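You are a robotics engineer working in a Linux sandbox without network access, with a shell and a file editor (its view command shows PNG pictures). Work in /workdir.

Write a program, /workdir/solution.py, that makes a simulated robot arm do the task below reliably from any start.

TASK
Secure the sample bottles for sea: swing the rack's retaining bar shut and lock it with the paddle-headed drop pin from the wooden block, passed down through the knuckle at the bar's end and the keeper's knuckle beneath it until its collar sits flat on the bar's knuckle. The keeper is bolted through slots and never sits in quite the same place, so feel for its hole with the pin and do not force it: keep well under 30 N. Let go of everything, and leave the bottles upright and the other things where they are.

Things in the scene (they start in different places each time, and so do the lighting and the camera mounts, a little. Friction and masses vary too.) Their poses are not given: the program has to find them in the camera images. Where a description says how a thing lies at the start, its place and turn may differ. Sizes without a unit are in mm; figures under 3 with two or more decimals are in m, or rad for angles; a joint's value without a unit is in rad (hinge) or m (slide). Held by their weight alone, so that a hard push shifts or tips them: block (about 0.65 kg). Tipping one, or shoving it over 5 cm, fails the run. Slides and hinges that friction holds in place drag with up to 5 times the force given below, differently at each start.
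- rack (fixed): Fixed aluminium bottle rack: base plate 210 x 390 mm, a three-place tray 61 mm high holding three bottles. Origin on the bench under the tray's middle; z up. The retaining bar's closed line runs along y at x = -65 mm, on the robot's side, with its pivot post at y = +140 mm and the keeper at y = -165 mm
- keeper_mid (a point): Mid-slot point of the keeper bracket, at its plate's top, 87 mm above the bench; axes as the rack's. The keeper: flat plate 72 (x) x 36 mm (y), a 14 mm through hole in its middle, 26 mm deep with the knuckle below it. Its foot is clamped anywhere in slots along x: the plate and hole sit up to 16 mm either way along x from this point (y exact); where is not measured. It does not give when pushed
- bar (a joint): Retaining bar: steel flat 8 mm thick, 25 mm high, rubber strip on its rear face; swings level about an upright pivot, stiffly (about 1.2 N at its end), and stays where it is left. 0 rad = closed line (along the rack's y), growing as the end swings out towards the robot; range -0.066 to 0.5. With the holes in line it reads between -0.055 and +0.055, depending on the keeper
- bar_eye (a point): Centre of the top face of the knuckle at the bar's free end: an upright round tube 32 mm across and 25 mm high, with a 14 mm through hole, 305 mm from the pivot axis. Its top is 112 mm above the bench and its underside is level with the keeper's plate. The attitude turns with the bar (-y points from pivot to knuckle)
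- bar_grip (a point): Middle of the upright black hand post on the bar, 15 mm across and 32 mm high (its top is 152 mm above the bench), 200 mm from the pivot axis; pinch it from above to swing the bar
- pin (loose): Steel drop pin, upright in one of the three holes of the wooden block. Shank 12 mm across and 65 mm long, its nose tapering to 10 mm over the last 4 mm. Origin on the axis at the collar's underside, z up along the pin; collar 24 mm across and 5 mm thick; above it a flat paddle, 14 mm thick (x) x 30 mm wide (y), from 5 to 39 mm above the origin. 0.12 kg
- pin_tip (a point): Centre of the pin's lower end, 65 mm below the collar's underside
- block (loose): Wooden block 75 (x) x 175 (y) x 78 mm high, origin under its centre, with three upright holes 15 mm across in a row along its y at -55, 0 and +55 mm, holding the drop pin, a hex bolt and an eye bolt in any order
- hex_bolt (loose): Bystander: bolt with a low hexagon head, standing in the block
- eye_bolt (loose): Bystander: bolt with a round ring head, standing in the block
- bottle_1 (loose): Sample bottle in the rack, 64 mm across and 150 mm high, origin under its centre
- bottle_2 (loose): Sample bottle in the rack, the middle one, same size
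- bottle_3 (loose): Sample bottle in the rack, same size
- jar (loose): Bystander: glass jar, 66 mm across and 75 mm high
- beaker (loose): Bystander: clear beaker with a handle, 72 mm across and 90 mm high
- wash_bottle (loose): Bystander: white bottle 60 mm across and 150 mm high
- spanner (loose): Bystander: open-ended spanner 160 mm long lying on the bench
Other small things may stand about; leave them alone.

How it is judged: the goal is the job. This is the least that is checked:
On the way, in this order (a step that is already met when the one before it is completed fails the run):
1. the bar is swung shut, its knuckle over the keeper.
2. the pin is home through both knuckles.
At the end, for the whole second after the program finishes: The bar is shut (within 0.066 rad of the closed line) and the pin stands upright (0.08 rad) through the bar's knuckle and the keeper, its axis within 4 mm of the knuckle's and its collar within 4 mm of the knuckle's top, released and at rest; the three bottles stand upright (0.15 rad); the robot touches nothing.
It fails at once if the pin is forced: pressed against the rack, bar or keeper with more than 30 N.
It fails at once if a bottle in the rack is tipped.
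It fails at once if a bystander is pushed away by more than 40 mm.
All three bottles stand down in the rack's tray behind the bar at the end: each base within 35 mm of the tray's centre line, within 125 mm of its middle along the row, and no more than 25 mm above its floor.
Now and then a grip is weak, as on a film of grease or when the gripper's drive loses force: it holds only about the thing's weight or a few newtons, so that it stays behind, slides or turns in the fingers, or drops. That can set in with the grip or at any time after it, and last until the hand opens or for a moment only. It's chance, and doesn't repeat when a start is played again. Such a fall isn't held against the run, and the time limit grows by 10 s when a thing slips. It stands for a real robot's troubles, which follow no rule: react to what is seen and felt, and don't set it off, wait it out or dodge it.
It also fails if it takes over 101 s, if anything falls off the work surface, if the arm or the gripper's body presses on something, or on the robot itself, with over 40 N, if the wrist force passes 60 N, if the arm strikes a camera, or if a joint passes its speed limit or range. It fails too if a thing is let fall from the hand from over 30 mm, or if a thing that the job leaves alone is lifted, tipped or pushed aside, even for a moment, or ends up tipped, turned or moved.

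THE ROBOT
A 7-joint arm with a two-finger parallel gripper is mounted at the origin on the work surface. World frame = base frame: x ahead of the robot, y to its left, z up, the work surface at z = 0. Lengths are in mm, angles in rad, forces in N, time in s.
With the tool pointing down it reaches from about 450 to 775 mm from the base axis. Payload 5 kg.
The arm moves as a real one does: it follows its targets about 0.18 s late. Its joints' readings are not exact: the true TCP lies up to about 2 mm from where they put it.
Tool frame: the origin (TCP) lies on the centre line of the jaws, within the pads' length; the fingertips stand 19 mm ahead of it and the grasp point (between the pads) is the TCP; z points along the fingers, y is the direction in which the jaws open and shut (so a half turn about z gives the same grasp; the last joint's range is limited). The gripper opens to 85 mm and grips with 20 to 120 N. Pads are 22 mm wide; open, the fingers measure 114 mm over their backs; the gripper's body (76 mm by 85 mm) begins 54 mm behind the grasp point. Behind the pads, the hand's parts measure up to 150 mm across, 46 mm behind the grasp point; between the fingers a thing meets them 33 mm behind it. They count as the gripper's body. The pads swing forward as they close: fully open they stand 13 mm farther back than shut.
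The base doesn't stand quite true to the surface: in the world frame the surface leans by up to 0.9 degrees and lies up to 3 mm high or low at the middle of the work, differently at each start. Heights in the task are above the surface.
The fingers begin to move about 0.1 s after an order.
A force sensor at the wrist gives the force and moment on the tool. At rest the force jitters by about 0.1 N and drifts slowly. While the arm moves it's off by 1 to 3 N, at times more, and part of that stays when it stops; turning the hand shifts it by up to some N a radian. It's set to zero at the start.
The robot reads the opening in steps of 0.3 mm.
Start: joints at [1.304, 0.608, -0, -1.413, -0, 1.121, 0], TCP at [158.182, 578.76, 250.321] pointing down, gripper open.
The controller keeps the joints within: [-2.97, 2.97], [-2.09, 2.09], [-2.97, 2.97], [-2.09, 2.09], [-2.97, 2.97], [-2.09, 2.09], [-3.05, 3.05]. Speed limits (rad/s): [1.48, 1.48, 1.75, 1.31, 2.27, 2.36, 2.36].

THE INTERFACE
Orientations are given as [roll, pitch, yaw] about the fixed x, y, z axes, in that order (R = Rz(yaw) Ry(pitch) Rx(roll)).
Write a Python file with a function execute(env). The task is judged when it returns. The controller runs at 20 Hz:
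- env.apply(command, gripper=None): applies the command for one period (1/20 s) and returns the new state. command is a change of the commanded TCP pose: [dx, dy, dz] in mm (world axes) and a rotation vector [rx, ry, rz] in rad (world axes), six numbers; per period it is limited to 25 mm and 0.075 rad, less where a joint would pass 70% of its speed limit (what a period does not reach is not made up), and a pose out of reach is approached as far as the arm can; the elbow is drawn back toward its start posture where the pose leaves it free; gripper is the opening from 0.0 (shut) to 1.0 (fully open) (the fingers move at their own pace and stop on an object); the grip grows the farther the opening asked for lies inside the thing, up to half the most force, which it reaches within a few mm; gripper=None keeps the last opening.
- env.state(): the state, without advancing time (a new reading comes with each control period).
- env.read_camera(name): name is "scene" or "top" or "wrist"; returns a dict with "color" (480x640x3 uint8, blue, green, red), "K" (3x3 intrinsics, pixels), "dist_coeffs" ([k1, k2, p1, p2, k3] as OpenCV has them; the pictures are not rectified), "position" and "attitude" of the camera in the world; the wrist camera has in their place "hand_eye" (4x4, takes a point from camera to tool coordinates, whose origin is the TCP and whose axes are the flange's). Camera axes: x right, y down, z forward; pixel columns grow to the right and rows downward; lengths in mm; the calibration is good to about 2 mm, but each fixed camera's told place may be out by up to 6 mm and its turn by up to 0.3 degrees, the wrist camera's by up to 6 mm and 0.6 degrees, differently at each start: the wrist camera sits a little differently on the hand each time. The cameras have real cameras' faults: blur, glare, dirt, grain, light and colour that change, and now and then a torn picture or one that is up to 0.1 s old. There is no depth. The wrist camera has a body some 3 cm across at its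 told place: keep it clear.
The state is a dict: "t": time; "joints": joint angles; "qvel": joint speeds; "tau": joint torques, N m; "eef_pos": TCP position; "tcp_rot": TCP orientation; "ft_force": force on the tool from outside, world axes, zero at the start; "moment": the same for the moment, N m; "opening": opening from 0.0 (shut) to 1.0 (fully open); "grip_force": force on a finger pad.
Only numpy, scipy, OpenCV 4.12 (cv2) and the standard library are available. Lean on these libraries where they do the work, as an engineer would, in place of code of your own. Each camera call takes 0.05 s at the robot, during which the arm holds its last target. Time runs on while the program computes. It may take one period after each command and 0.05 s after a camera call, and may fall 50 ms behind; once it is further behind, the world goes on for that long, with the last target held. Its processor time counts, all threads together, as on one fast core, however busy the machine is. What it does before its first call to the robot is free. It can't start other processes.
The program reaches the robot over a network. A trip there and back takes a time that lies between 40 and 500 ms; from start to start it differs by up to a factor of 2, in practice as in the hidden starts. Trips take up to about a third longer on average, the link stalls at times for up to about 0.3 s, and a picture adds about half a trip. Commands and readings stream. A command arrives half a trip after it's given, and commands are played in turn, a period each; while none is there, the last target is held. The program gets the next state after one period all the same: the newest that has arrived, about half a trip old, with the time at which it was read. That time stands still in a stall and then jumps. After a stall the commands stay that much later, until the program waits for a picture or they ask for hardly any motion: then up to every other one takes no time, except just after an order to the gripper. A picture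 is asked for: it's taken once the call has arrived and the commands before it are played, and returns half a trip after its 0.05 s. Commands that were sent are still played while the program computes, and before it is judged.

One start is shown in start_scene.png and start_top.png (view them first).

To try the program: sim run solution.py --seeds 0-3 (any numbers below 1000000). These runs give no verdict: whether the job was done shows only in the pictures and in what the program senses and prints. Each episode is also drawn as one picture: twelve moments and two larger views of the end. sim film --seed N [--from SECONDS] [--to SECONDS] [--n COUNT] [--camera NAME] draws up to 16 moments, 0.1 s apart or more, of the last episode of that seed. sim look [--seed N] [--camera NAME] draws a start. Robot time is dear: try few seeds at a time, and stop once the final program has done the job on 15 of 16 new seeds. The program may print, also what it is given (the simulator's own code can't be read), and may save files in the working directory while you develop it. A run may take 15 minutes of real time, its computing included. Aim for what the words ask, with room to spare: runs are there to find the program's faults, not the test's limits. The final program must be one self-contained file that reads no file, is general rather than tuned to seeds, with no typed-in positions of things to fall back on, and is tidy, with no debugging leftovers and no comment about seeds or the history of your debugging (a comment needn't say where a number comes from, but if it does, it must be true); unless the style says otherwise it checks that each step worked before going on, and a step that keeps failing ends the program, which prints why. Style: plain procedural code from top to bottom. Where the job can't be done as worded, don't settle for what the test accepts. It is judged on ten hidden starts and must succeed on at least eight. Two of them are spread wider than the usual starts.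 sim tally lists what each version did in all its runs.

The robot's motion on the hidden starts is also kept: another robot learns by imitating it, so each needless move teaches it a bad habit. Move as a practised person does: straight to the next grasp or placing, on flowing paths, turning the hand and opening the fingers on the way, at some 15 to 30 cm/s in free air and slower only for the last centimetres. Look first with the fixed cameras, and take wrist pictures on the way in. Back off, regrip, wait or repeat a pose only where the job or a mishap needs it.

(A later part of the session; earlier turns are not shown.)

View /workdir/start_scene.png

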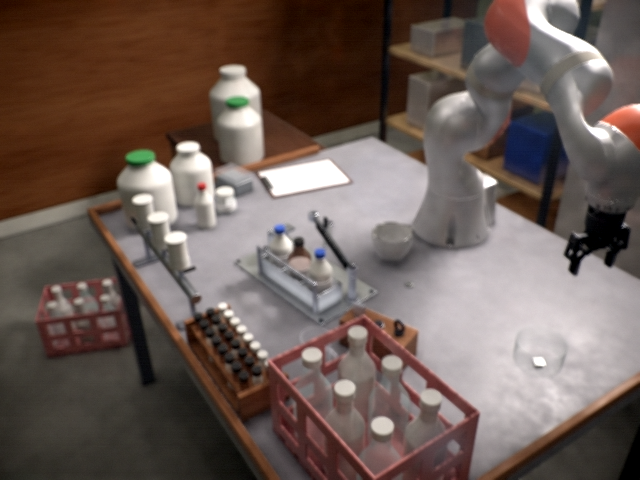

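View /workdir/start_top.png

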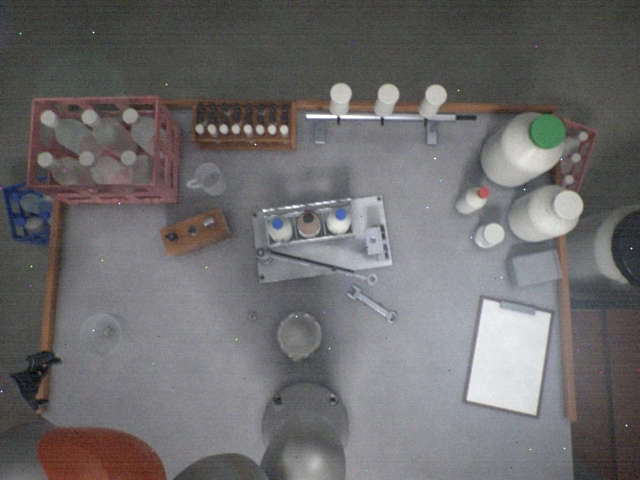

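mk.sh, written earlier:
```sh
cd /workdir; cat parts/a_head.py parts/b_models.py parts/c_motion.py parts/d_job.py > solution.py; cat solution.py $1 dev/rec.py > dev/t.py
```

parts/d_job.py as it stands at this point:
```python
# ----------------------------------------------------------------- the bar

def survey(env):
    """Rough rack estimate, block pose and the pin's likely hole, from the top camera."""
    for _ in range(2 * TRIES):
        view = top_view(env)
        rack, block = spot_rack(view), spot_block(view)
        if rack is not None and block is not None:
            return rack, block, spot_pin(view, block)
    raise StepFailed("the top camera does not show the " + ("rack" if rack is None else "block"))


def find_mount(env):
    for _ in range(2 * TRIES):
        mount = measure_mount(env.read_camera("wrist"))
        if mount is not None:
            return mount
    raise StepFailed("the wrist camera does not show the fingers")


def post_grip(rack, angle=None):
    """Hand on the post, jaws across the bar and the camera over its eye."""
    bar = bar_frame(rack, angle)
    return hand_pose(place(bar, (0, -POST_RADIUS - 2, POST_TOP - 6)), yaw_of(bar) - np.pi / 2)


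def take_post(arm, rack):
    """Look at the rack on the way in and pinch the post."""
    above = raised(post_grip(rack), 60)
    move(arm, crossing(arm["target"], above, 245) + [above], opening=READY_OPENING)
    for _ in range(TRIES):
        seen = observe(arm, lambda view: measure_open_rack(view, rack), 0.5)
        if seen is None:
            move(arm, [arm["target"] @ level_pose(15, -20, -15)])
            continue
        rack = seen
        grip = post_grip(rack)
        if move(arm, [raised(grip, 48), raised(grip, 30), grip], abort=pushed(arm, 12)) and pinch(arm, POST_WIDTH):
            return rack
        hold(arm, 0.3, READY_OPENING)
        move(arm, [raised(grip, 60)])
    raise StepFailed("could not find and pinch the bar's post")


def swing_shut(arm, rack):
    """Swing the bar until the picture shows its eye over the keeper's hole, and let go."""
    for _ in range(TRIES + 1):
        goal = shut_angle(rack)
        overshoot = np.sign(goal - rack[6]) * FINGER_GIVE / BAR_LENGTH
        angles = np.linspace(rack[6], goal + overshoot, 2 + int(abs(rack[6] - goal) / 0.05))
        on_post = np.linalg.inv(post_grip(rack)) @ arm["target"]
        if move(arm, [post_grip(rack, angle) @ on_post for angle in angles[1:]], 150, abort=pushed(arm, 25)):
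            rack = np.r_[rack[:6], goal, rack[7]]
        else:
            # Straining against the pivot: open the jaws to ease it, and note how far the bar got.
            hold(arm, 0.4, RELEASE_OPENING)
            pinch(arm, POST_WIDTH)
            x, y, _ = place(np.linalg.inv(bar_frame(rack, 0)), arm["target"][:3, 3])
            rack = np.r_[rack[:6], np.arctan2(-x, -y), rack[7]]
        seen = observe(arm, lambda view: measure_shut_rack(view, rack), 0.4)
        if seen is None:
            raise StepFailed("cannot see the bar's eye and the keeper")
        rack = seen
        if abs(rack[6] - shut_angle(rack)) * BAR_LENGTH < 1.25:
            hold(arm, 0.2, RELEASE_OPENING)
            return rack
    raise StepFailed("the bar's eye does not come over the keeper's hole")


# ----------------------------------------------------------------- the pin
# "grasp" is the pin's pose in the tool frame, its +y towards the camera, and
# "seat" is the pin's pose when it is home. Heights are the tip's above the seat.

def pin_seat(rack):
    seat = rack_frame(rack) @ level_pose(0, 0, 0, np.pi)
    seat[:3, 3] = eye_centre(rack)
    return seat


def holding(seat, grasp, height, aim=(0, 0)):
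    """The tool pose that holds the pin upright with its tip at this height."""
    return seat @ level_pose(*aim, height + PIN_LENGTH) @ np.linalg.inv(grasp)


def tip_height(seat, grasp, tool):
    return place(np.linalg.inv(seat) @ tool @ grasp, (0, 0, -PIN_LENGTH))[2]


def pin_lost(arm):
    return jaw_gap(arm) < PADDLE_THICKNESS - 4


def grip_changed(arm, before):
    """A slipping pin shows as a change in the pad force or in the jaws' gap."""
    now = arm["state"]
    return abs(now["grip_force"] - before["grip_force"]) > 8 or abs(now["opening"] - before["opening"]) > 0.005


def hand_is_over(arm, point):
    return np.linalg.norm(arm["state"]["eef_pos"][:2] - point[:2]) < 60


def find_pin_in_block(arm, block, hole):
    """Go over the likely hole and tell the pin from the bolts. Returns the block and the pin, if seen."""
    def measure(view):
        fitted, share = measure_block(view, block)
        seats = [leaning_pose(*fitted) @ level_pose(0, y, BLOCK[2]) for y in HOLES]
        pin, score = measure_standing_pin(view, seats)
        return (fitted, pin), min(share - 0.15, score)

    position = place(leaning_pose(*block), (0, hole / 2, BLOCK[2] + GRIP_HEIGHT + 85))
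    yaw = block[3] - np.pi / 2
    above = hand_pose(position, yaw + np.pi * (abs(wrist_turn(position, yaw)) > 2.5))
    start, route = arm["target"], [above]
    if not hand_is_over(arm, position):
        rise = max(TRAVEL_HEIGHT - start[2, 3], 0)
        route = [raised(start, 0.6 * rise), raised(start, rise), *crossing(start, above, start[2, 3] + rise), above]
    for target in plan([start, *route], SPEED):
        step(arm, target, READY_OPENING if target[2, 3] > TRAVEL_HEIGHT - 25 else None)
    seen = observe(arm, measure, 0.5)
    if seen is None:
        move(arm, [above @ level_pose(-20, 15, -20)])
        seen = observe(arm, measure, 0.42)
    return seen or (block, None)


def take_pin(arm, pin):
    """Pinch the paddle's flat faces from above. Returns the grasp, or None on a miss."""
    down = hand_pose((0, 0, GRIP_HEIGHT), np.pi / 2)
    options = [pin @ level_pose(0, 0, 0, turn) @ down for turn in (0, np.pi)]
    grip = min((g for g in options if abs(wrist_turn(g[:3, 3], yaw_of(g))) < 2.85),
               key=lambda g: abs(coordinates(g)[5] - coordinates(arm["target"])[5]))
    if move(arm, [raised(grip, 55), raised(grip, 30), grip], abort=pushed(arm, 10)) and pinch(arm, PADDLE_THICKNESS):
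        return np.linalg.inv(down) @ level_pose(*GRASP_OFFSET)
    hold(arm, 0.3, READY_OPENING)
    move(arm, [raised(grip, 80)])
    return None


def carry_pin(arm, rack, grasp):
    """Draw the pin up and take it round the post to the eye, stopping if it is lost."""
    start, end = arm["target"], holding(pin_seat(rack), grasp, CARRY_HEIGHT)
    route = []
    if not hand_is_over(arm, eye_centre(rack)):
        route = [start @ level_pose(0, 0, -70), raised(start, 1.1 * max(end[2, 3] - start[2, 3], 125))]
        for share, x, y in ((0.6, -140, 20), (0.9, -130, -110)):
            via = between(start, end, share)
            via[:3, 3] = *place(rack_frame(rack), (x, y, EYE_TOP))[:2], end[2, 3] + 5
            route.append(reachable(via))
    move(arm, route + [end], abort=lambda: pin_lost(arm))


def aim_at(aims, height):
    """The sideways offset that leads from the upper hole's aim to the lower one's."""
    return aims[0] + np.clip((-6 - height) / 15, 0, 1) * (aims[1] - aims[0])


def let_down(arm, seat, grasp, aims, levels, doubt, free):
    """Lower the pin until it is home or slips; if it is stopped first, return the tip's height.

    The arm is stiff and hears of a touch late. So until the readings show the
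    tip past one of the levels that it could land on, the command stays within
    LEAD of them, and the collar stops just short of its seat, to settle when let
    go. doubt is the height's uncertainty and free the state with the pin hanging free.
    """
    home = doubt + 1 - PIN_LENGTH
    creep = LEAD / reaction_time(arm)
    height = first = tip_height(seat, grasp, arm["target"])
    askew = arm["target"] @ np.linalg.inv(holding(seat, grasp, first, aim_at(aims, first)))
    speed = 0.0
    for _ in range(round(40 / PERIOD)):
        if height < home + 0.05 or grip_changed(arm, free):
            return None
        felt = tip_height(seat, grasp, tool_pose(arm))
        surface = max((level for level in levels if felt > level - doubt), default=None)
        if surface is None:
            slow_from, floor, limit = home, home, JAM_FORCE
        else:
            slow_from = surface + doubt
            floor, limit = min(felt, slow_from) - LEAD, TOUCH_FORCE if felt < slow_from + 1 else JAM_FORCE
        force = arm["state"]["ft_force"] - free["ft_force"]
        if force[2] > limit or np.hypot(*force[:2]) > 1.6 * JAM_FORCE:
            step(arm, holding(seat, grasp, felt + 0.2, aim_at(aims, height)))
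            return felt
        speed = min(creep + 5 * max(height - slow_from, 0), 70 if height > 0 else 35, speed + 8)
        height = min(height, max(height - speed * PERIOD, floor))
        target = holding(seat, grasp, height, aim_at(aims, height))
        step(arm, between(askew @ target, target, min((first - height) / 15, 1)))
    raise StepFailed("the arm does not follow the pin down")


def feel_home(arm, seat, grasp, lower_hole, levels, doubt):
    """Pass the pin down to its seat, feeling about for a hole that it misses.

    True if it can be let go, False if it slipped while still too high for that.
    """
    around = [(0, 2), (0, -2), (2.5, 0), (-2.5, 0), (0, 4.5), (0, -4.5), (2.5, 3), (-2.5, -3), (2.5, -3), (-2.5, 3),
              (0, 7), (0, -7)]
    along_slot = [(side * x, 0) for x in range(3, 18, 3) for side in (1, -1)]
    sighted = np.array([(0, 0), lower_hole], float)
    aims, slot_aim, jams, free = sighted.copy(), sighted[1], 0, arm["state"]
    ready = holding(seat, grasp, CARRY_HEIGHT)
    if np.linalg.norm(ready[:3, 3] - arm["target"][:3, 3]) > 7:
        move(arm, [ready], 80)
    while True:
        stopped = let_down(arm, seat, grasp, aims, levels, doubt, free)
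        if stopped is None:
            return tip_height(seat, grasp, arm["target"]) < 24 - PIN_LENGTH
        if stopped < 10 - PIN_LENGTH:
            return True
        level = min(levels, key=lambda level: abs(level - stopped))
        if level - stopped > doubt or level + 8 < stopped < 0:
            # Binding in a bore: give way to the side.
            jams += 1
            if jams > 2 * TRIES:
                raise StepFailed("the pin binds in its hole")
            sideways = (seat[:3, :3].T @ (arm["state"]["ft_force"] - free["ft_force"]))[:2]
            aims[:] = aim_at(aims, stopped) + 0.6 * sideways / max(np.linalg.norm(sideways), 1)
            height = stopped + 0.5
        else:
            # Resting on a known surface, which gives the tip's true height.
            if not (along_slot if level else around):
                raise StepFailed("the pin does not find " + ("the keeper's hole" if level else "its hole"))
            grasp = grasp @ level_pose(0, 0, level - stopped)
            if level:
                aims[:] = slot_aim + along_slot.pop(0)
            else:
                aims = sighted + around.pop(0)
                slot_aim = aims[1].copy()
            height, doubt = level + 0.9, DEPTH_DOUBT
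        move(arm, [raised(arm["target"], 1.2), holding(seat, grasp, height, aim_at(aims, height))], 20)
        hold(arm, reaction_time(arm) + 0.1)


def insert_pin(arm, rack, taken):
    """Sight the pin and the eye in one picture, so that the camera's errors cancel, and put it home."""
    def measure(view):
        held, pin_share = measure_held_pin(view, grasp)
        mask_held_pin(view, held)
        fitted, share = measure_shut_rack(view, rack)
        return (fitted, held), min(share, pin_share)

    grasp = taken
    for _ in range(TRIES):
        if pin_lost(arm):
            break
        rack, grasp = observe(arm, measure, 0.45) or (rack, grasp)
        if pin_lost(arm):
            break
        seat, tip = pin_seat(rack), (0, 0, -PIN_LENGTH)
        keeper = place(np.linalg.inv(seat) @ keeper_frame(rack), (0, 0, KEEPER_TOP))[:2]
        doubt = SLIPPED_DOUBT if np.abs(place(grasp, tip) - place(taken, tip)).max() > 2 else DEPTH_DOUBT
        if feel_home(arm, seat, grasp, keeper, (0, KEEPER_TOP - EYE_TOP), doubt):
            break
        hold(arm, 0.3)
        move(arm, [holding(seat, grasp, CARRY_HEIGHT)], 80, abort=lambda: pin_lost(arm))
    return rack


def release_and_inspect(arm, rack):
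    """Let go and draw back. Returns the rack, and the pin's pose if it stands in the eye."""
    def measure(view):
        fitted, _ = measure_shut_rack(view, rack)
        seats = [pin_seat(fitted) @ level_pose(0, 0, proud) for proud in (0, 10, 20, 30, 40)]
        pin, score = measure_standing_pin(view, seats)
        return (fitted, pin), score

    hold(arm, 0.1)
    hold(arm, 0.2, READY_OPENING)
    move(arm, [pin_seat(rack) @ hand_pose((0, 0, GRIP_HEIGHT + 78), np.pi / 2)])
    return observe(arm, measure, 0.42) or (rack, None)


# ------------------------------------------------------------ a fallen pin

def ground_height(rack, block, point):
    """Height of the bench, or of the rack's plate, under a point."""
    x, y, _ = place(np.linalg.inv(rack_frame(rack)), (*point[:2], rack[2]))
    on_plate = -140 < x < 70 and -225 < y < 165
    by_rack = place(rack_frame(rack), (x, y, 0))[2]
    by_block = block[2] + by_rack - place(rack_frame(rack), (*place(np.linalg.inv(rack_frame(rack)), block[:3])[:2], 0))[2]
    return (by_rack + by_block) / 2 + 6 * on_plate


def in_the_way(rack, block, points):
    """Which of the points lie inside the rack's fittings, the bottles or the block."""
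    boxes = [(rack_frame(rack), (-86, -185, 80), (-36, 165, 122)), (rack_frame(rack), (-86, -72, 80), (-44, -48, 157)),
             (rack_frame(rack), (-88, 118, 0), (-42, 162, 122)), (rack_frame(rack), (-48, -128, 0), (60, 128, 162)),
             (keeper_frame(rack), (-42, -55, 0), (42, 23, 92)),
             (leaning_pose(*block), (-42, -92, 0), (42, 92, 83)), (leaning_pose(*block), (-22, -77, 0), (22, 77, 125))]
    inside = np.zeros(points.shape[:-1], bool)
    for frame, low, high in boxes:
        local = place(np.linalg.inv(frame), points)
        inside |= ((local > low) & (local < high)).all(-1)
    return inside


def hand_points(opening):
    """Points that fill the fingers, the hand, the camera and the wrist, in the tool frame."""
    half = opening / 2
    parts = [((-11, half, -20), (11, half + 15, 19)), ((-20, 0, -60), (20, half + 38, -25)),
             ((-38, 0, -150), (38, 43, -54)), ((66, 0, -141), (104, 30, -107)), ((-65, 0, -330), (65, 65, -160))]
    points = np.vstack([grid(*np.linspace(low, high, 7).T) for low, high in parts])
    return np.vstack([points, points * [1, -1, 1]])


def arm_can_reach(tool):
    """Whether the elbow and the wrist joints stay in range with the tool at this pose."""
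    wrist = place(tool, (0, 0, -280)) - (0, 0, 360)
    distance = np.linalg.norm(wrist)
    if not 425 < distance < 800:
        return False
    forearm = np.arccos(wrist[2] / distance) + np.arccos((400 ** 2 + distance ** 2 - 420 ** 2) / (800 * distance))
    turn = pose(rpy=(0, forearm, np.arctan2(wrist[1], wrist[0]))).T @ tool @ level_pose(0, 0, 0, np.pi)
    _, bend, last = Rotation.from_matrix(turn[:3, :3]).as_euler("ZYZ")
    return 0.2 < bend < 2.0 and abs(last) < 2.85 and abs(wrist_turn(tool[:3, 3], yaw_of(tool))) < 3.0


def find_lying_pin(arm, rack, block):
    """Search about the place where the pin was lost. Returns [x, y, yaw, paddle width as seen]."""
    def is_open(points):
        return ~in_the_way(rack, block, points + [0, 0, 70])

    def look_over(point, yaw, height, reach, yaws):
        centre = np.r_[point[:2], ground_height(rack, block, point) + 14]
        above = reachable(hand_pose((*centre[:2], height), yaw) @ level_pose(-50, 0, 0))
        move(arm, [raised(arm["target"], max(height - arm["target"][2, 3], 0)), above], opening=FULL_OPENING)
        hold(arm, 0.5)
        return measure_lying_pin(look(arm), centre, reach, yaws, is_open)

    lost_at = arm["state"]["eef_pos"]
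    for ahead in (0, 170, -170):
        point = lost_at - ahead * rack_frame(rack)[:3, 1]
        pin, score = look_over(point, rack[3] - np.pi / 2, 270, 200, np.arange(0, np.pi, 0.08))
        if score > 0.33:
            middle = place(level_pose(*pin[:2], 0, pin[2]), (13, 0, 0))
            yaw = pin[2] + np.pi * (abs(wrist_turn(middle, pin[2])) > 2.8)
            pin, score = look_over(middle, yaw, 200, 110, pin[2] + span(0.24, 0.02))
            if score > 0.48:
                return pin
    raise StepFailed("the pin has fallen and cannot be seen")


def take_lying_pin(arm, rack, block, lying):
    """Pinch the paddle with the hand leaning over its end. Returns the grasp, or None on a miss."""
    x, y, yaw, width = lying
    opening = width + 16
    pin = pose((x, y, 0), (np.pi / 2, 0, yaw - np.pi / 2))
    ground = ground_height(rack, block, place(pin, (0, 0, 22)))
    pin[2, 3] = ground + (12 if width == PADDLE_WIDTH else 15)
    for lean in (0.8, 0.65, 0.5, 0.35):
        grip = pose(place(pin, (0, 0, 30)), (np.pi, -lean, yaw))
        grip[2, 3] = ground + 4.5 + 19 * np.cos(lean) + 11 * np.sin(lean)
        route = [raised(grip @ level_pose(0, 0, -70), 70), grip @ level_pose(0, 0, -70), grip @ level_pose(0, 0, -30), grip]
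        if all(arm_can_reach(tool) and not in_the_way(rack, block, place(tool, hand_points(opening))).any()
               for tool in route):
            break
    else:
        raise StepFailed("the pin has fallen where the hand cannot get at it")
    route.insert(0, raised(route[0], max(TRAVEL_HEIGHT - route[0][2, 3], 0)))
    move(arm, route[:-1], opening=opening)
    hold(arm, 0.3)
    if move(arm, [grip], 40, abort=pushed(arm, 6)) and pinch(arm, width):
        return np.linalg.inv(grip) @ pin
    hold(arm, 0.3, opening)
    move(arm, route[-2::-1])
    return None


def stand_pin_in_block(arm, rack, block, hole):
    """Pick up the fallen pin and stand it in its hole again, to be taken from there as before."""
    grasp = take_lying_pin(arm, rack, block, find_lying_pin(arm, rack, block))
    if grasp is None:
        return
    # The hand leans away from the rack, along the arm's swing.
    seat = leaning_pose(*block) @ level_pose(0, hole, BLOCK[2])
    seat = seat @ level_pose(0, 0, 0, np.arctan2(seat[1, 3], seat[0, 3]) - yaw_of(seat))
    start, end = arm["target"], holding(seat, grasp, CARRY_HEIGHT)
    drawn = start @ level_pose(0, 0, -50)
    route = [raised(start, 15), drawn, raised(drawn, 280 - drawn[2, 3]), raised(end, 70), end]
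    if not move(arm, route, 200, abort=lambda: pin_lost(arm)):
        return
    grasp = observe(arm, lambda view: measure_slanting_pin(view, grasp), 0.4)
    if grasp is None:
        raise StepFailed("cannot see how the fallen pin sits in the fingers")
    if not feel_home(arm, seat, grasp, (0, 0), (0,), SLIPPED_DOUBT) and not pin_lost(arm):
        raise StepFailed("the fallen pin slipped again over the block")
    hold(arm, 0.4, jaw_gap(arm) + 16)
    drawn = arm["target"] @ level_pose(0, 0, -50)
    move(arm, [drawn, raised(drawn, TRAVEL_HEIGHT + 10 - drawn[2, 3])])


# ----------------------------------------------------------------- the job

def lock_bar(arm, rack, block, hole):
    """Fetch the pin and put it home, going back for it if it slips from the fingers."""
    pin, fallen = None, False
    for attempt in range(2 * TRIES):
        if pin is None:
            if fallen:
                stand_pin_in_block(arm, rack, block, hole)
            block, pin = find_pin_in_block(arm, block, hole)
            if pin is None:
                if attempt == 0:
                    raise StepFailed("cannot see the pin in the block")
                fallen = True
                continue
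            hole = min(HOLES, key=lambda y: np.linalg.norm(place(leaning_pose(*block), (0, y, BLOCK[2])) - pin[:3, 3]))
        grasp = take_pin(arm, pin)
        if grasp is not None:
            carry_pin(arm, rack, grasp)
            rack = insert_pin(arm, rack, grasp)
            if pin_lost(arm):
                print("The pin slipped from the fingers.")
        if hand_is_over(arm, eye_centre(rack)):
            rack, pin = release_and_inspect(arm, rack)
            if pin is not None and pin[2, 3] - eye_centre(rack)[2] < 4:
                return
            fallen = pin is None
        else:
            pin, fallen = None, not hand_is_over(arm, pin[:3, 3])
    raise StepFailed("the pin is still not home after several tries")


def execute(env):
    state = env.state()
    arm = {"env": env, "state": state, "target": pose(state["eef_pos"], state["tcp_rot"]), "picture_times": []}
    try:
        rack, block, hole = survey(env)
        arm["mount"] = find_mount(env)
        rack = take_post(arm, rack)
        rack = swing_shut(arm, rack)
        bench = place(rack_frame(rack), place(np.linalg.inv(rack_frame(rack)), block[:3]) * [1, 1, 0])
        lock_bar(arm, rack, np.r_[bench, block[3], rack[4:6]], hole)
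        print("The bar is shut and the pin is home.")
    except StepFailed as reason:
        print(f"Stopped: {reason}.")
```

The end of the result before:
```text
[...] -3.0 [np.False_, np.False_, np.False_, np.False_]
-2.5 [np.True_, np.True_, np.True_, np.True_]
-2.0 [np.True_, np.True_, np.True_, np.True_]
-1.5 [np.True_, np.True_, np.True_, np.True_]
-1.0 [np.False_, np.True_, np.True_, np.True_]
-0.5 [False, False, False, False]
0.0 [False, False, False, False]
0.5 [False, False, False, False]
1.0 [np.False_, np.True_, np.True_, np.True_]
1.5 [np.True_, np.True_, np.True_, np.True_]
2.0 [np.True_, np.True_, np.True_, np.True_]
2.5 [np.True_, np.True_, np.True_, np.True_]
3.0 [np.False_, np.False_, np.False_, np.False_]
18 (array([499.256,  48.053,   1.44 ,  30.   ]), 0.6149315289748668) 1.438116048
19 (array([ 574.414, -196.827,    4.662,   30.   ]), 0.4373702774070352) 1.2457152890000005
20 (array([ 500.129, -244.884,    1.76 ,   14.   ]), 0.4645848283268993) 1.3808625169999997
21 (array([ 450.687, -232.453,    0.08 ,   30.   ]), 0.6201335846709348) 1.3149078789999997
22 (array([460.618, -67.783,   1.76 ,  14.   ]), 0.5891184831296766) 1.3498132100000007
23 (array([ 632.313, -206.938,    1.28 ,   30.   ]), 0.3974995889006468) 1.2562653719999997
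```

```bash
cd /workdir; python3 - <<'E'
s=open('parts/d_job.py').read()
s=s.replace("def let_down(arm, seat, grasp, aims, levels, doubt, free):","def let_down(arm, bore, grasp, aims, free):")
s=s.replace('''    LEAD of them, and the collar stops just short of its seat, to settle when let
    go. doubt is the height's uncertainty and free the state with the pin hanging free.
    """
    home = doubt + 1 - PIN_LENGTH
''','''    LEAD of them. free is the state with the pin hanging free.
    """
    seat, doubt, home = bore["seat"], bore["doubt"], bore["short"] - PIN_LENGTH
''').replace("for level in levels if felt",'for level in bore["levels"] if felt')
s=s.replace("def feel_home(arm, seat, grasp, lower_hole, levels, doubt):","def feel_home(arm, bore, grasp):")
s=s.replace('''    True if it can be let go, False if it slipped while still too high for that.
    """
''','''    bore gives the "seat", the "levels" of the holes' rims and their "doubt", the
    sideways "offset" of the lowest hole, and how far "short" of the seat to stop.
    Returns True if the pin can be let go, False if it slipped while too high for that.
    """
    seat = bore["seat"]
''').replace("[(0, 0), lower_hole]",'[(0, 0), bore["offset"]]').replace("let_down(arm, seat, grasp, aims, levels, doubt, free)","let_down(arm, bore, grasp, aims, free)")
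s=s.replace("min(levels, key",'min(bore["levels"], key').replace("if level - stopped > doubt or",'if level - stopped > bore["doubt"] or').replace("height, doubt = level + 0.9, DEPTH_DOUBT","height, bore = level + 0.9, dict(bore, doubt=DEPTH_DOUBT)")
s=s.replace('''        if feel_home(arm, seat, grasp, keeper, (0, KEEPER_TOP - EYE_TOP), doubt):
''','''        # The collar stops just short of the eye and settles when let go, so it is never pressed.
        bore = {"seat": seat, "levels": (0, KEEPER_TOP - EYE_TOP), "doubt": doubt, "offset": keeper, "short": doubt + 1}
        if feel_home(arm, bore, grasp):
''')
s=s.replace('''    if not feel_home(arm, seat, grasp, (0, 0), (0,), SLIPPED_DOUBT) and not pin_lost(arm):
''','''    # Stopping well short keeps the leaning hand above the bolts.
    bore = {"seat": seat, "levels": (0,), "doubt": SLIPPED_DOUBT, "offset": (0, 0), "short": 18}
    if not feel_home(arm, bore, grasp) and not pin_lost(arm):
''').replace("for lean in (0.8, 0.65, 0.5, 0.35):","for lean in (0.8, 0.7, 0.6):")
open('parts/d_job.py','w').write(s)
E
cat > dev/drop.py <<'E'


_done=[]
_carry=carry_pin
def carry_pin(arm, rack, grasp):
    global step
    if _done: return _carry(arm,rack,grasp)
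    _done.append(1);_step=step;n=[0];y=230-(abs(rack[0])*37)%280
    def step(arm,target=None,opening=None):
        if n[0] or place(np.linalg.inv(rack_frame(rack)),arm['target'][:3,3])[1]<y: n[0]+=1
        _step(arm,target,15 if 0<n[0]<6 else 0 if n[0]==6 else opening)
    _carry(arm,rack,grasp);step=_step;print('drop at',y)
E
sh dev/mk.sh dev/drop.py; sim run dev/t.py --seeds 7,8,14,15 2>&1 | grep -v "mount\|printed\|_rack"
```

```text
seed 7: stopped at 23.86 s: the program stopped with an error, or used up its computing time (23.86 s, 1.17 s of it while the program computed)
  peaks (forces smoothed over 0.04 s; joint_speed as a share of its limit): {'wrist_N': 13.43, 'joint_speed': 0.52}
    Traceback (most recent call last):
      File "/workdir/dev/t.py", line 1236, in execute
        _pk.dump((_R.shots,_R.log,[n for n in _R.notes if n]),open(f'/workdir/data/r_{k:03d}.pkl','wb'));print('rec',k)
        ~~~~~~~~^^^^^^^^^^^^^^^^^^^^^^^^^^^^^^^^^^^^^^^^^^^^^^^^^^^^^^^^^^^^^^^^^^^^^^^^^^^^^^^^^^^^^^^^
    AttributeError: Can't get local object 'find_lying_pin.<locals>.is_open'
      6.9 pinch True
     13.0 measure_block [522.726 300.391   4.15    0.065   0.015  -0.008] 0.778
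     13.1 measure_standing_pin [518.961 353.378  82.949   0.015  -0.009   0.067] 0.657
     14.1 pinch True
    drop at 212.7987699437217
    The pin slipped from the fingers.
     19.0 measure_lying_pin [520.047  43.543   1.6    14.   ] 0.762
     23.8 measure_lying_pin [519.19   39.427   1.66   14.   ] 0.717
    Stopped: the pin has fallen where the hand cannot get at it.
seed 8: stopped at 63.19 s: the program stopped with an error, or used up its computing time (63.19 s, 1.54 s of it while the program computed)
  peaks (forces smoothed over 0.04 s; joint_speed as a share of its limit): {'wrist_N': 13.22, 'joint_speed': 0.68}
    Traceback (most recent call last):
      File "/workdir/dev/t.py", line 1236, in execute
        _pk.dump((_R.shots,_R.log,[n for n in _R.notes if n]),open(f'/workdir/data/r_{k:03d}.pkl','wb'));print('rec',k)
        ~~~~~~~~^^^^^^^^^^^^^^^^^^^^^^^^^^^^^^^^^^^^^^^^^^^^^^^^^^^^^^^^^^^^^^^^^^^^^^^^^^^^^^^^^^^^^^^^
    AttributeError: Can't get local object 'find_lying_pin.<locals>.is_open'
      7.0 pinch True
     13.7 measure_block [436.307 221.056  -0.621  -0.542   0.002   0.004] 0.931
     13.9 measure_standing_pin [465.305 267.878  77.355   0.001  -0.004   2.414] 0.795
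     15.0 pinch True
    drop at 29.081499963296665
    The pin slipped from the fingers.
     21.1 measure_lying_pin [ 442.779 -183.846    0.88    30.   ] 0.746
     25.0 measure_lying_pin [ 444.386 -183.848    0.9     30.   ] 0.683
     28.4 pinch True
     34.8 measure_slanting_pin [13.54  -0.447 28.282 -2.208 -0.002  1.569] 0.885
     34.9 let_down None
     46.2 measure_block [436.418 220.688  -0.64   -0.542   0.002   0.004] 0.944
     46.4 measure_standing_pin [465.229 268.03   77.324   0.003  -0.004   2.121] 0.756
     47.8 pinch True
     53.1 measure_held_pin [-0.694  0.232 31.518  3.134  0.001  1.571] 0.867
     53.1 let_down None
     63.1 measure_standing_pin [ 552.881 -265.583  108.496   -0.002   -0.003   -3.001] 0.634
    The bar is shut and the pin is home.
seed 14: stopped at 64.58 s: the program stopped with an error, or used up its computing time (64.58 s, 1.59 s of it while the program computed)
  peaks (forces smoothed over 0.04 s; joint_speed as a share of its limit): {'wrist_N': 16.1, 'joint_speed': 0.54}
    Traceback (most recent call last):
      File "/workdir/dev/t.py", line 1236, in execute
        _pk.dump((_R.shots,_R.log,[n for n in _R.notes if n]),open(f'/workdir/data/r_{k:03d}.pkl','wb'));print('rec',k)
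        ~~~~~~~~^^^^^^^^^^^^^^^^^^^^^^^^^^^^^^^^^^^^^^^^^^^^^^^^^^^^^^^^^^^^^^^^^^^^^^^^^^^^^^^^^^^^^^^^
    AttributeError: Can't get local object 'find_lying_pin.<locals>.is_open'
      6.6 pinch True
     11.7 measure_block [539.503 218.613  -2.622   0.421  -0.006  -0.013] 0.875
     11.9 measure_standing_pin [561.171 168.452  75.982   0.008   0.012  -3.012] 0.638
     13.2 pinch True
    drop at 45.41521142675265
    The pin slipped from the fingers.
     17.9 measure_lying_pin [ 442.334 -172.149    1.68    30.   ] 0.526
     22.6 measure_lying_pin [ 441.485 -173.251    1.54    30.   ] 0.536
     26.0 pinch True
     31.6 measure_slanting_pin [13.415 -0.004 29.319 -2.246 -0.     1.571] 0.75
     31.7 let_down None
     44.2 measure_block [541.    214.55    1.9     0.419  -0.007  -0.013] 0.681
     44.4 measure_standing_pin [562.57  166.689  80.503  -0.01    0.01    1.885] 0.613
     46.7 pinch True
     51.5 measure_held_pin [-0.801 -0.317 40.006  3.133 -0.002  1.571] 0.717
     52.0 let_down None
     64.5 measure_standing_pin [ 551.038 -246.579  109.798    0.009    0.012   -2.974] 0.631
    The bar is shut and the pin is home.
seed 15: stopped at 24.03 s: the program stopped with an error, or used up its computing time (24.03 s, 1.12 s of it while the program computed)
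  peaks (forces smoothed over 0.04 s; joint_speed as a share of its limit): {'wrist_N': 12.1, 'joint_speed': 0.54}
    Traceback (most recent call last):
      File "/workdir/dev/t.py", line 1236, in execute
        _pk.dump((_R.shots,_R.log,[n for n in _R.notes if n]),open(f'/workdir/data/r_{k:03d}.pkl','wb'));print('rec',k)
        ~~~~~~~~^^^^^^^^^^^^^^^^^^^^^^^^^^^^^^^^^^^^^^^^^^^^^^^^^^^^^^^^^^^^^^^^^^^^^^^^^^^^^^^^^^^^^^^^
    AttributeError: Can't get local object 'find_lying_pin.<locals>.is_open'
      6.5 pinch True
     12.9 measure_block [406.652 381.141   0.751   0.609   0.012  -0.008] 0.867
     13.1 measure_standing_pin [374.56  425.135  79.033   0.003  -0.014   0.785] 0.622
     14.2 pinch True
    drop at 120.88664069166043
    The pin slipped from the fingers.
     19.4 measure_lying_pin [415.489  -2.089   1.52   30.   ] 0.555
     24.0 measure_lying_pin [412.966  -6.072   1.56   30.   ] 0.586
    Stopped: the pin has fallen where the hand cannot get at it.
seed 7 drawn, picture: /workdir/pics/film_38_7.png
seed 8 drawn, picture: /workdir/pics/film_38_8.png
seed 14 drawn, picture: /workdir/pics/film_38_14.png
seed 15 drawn, picture: /workdir/pics/film_38_15.png
4 run
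```

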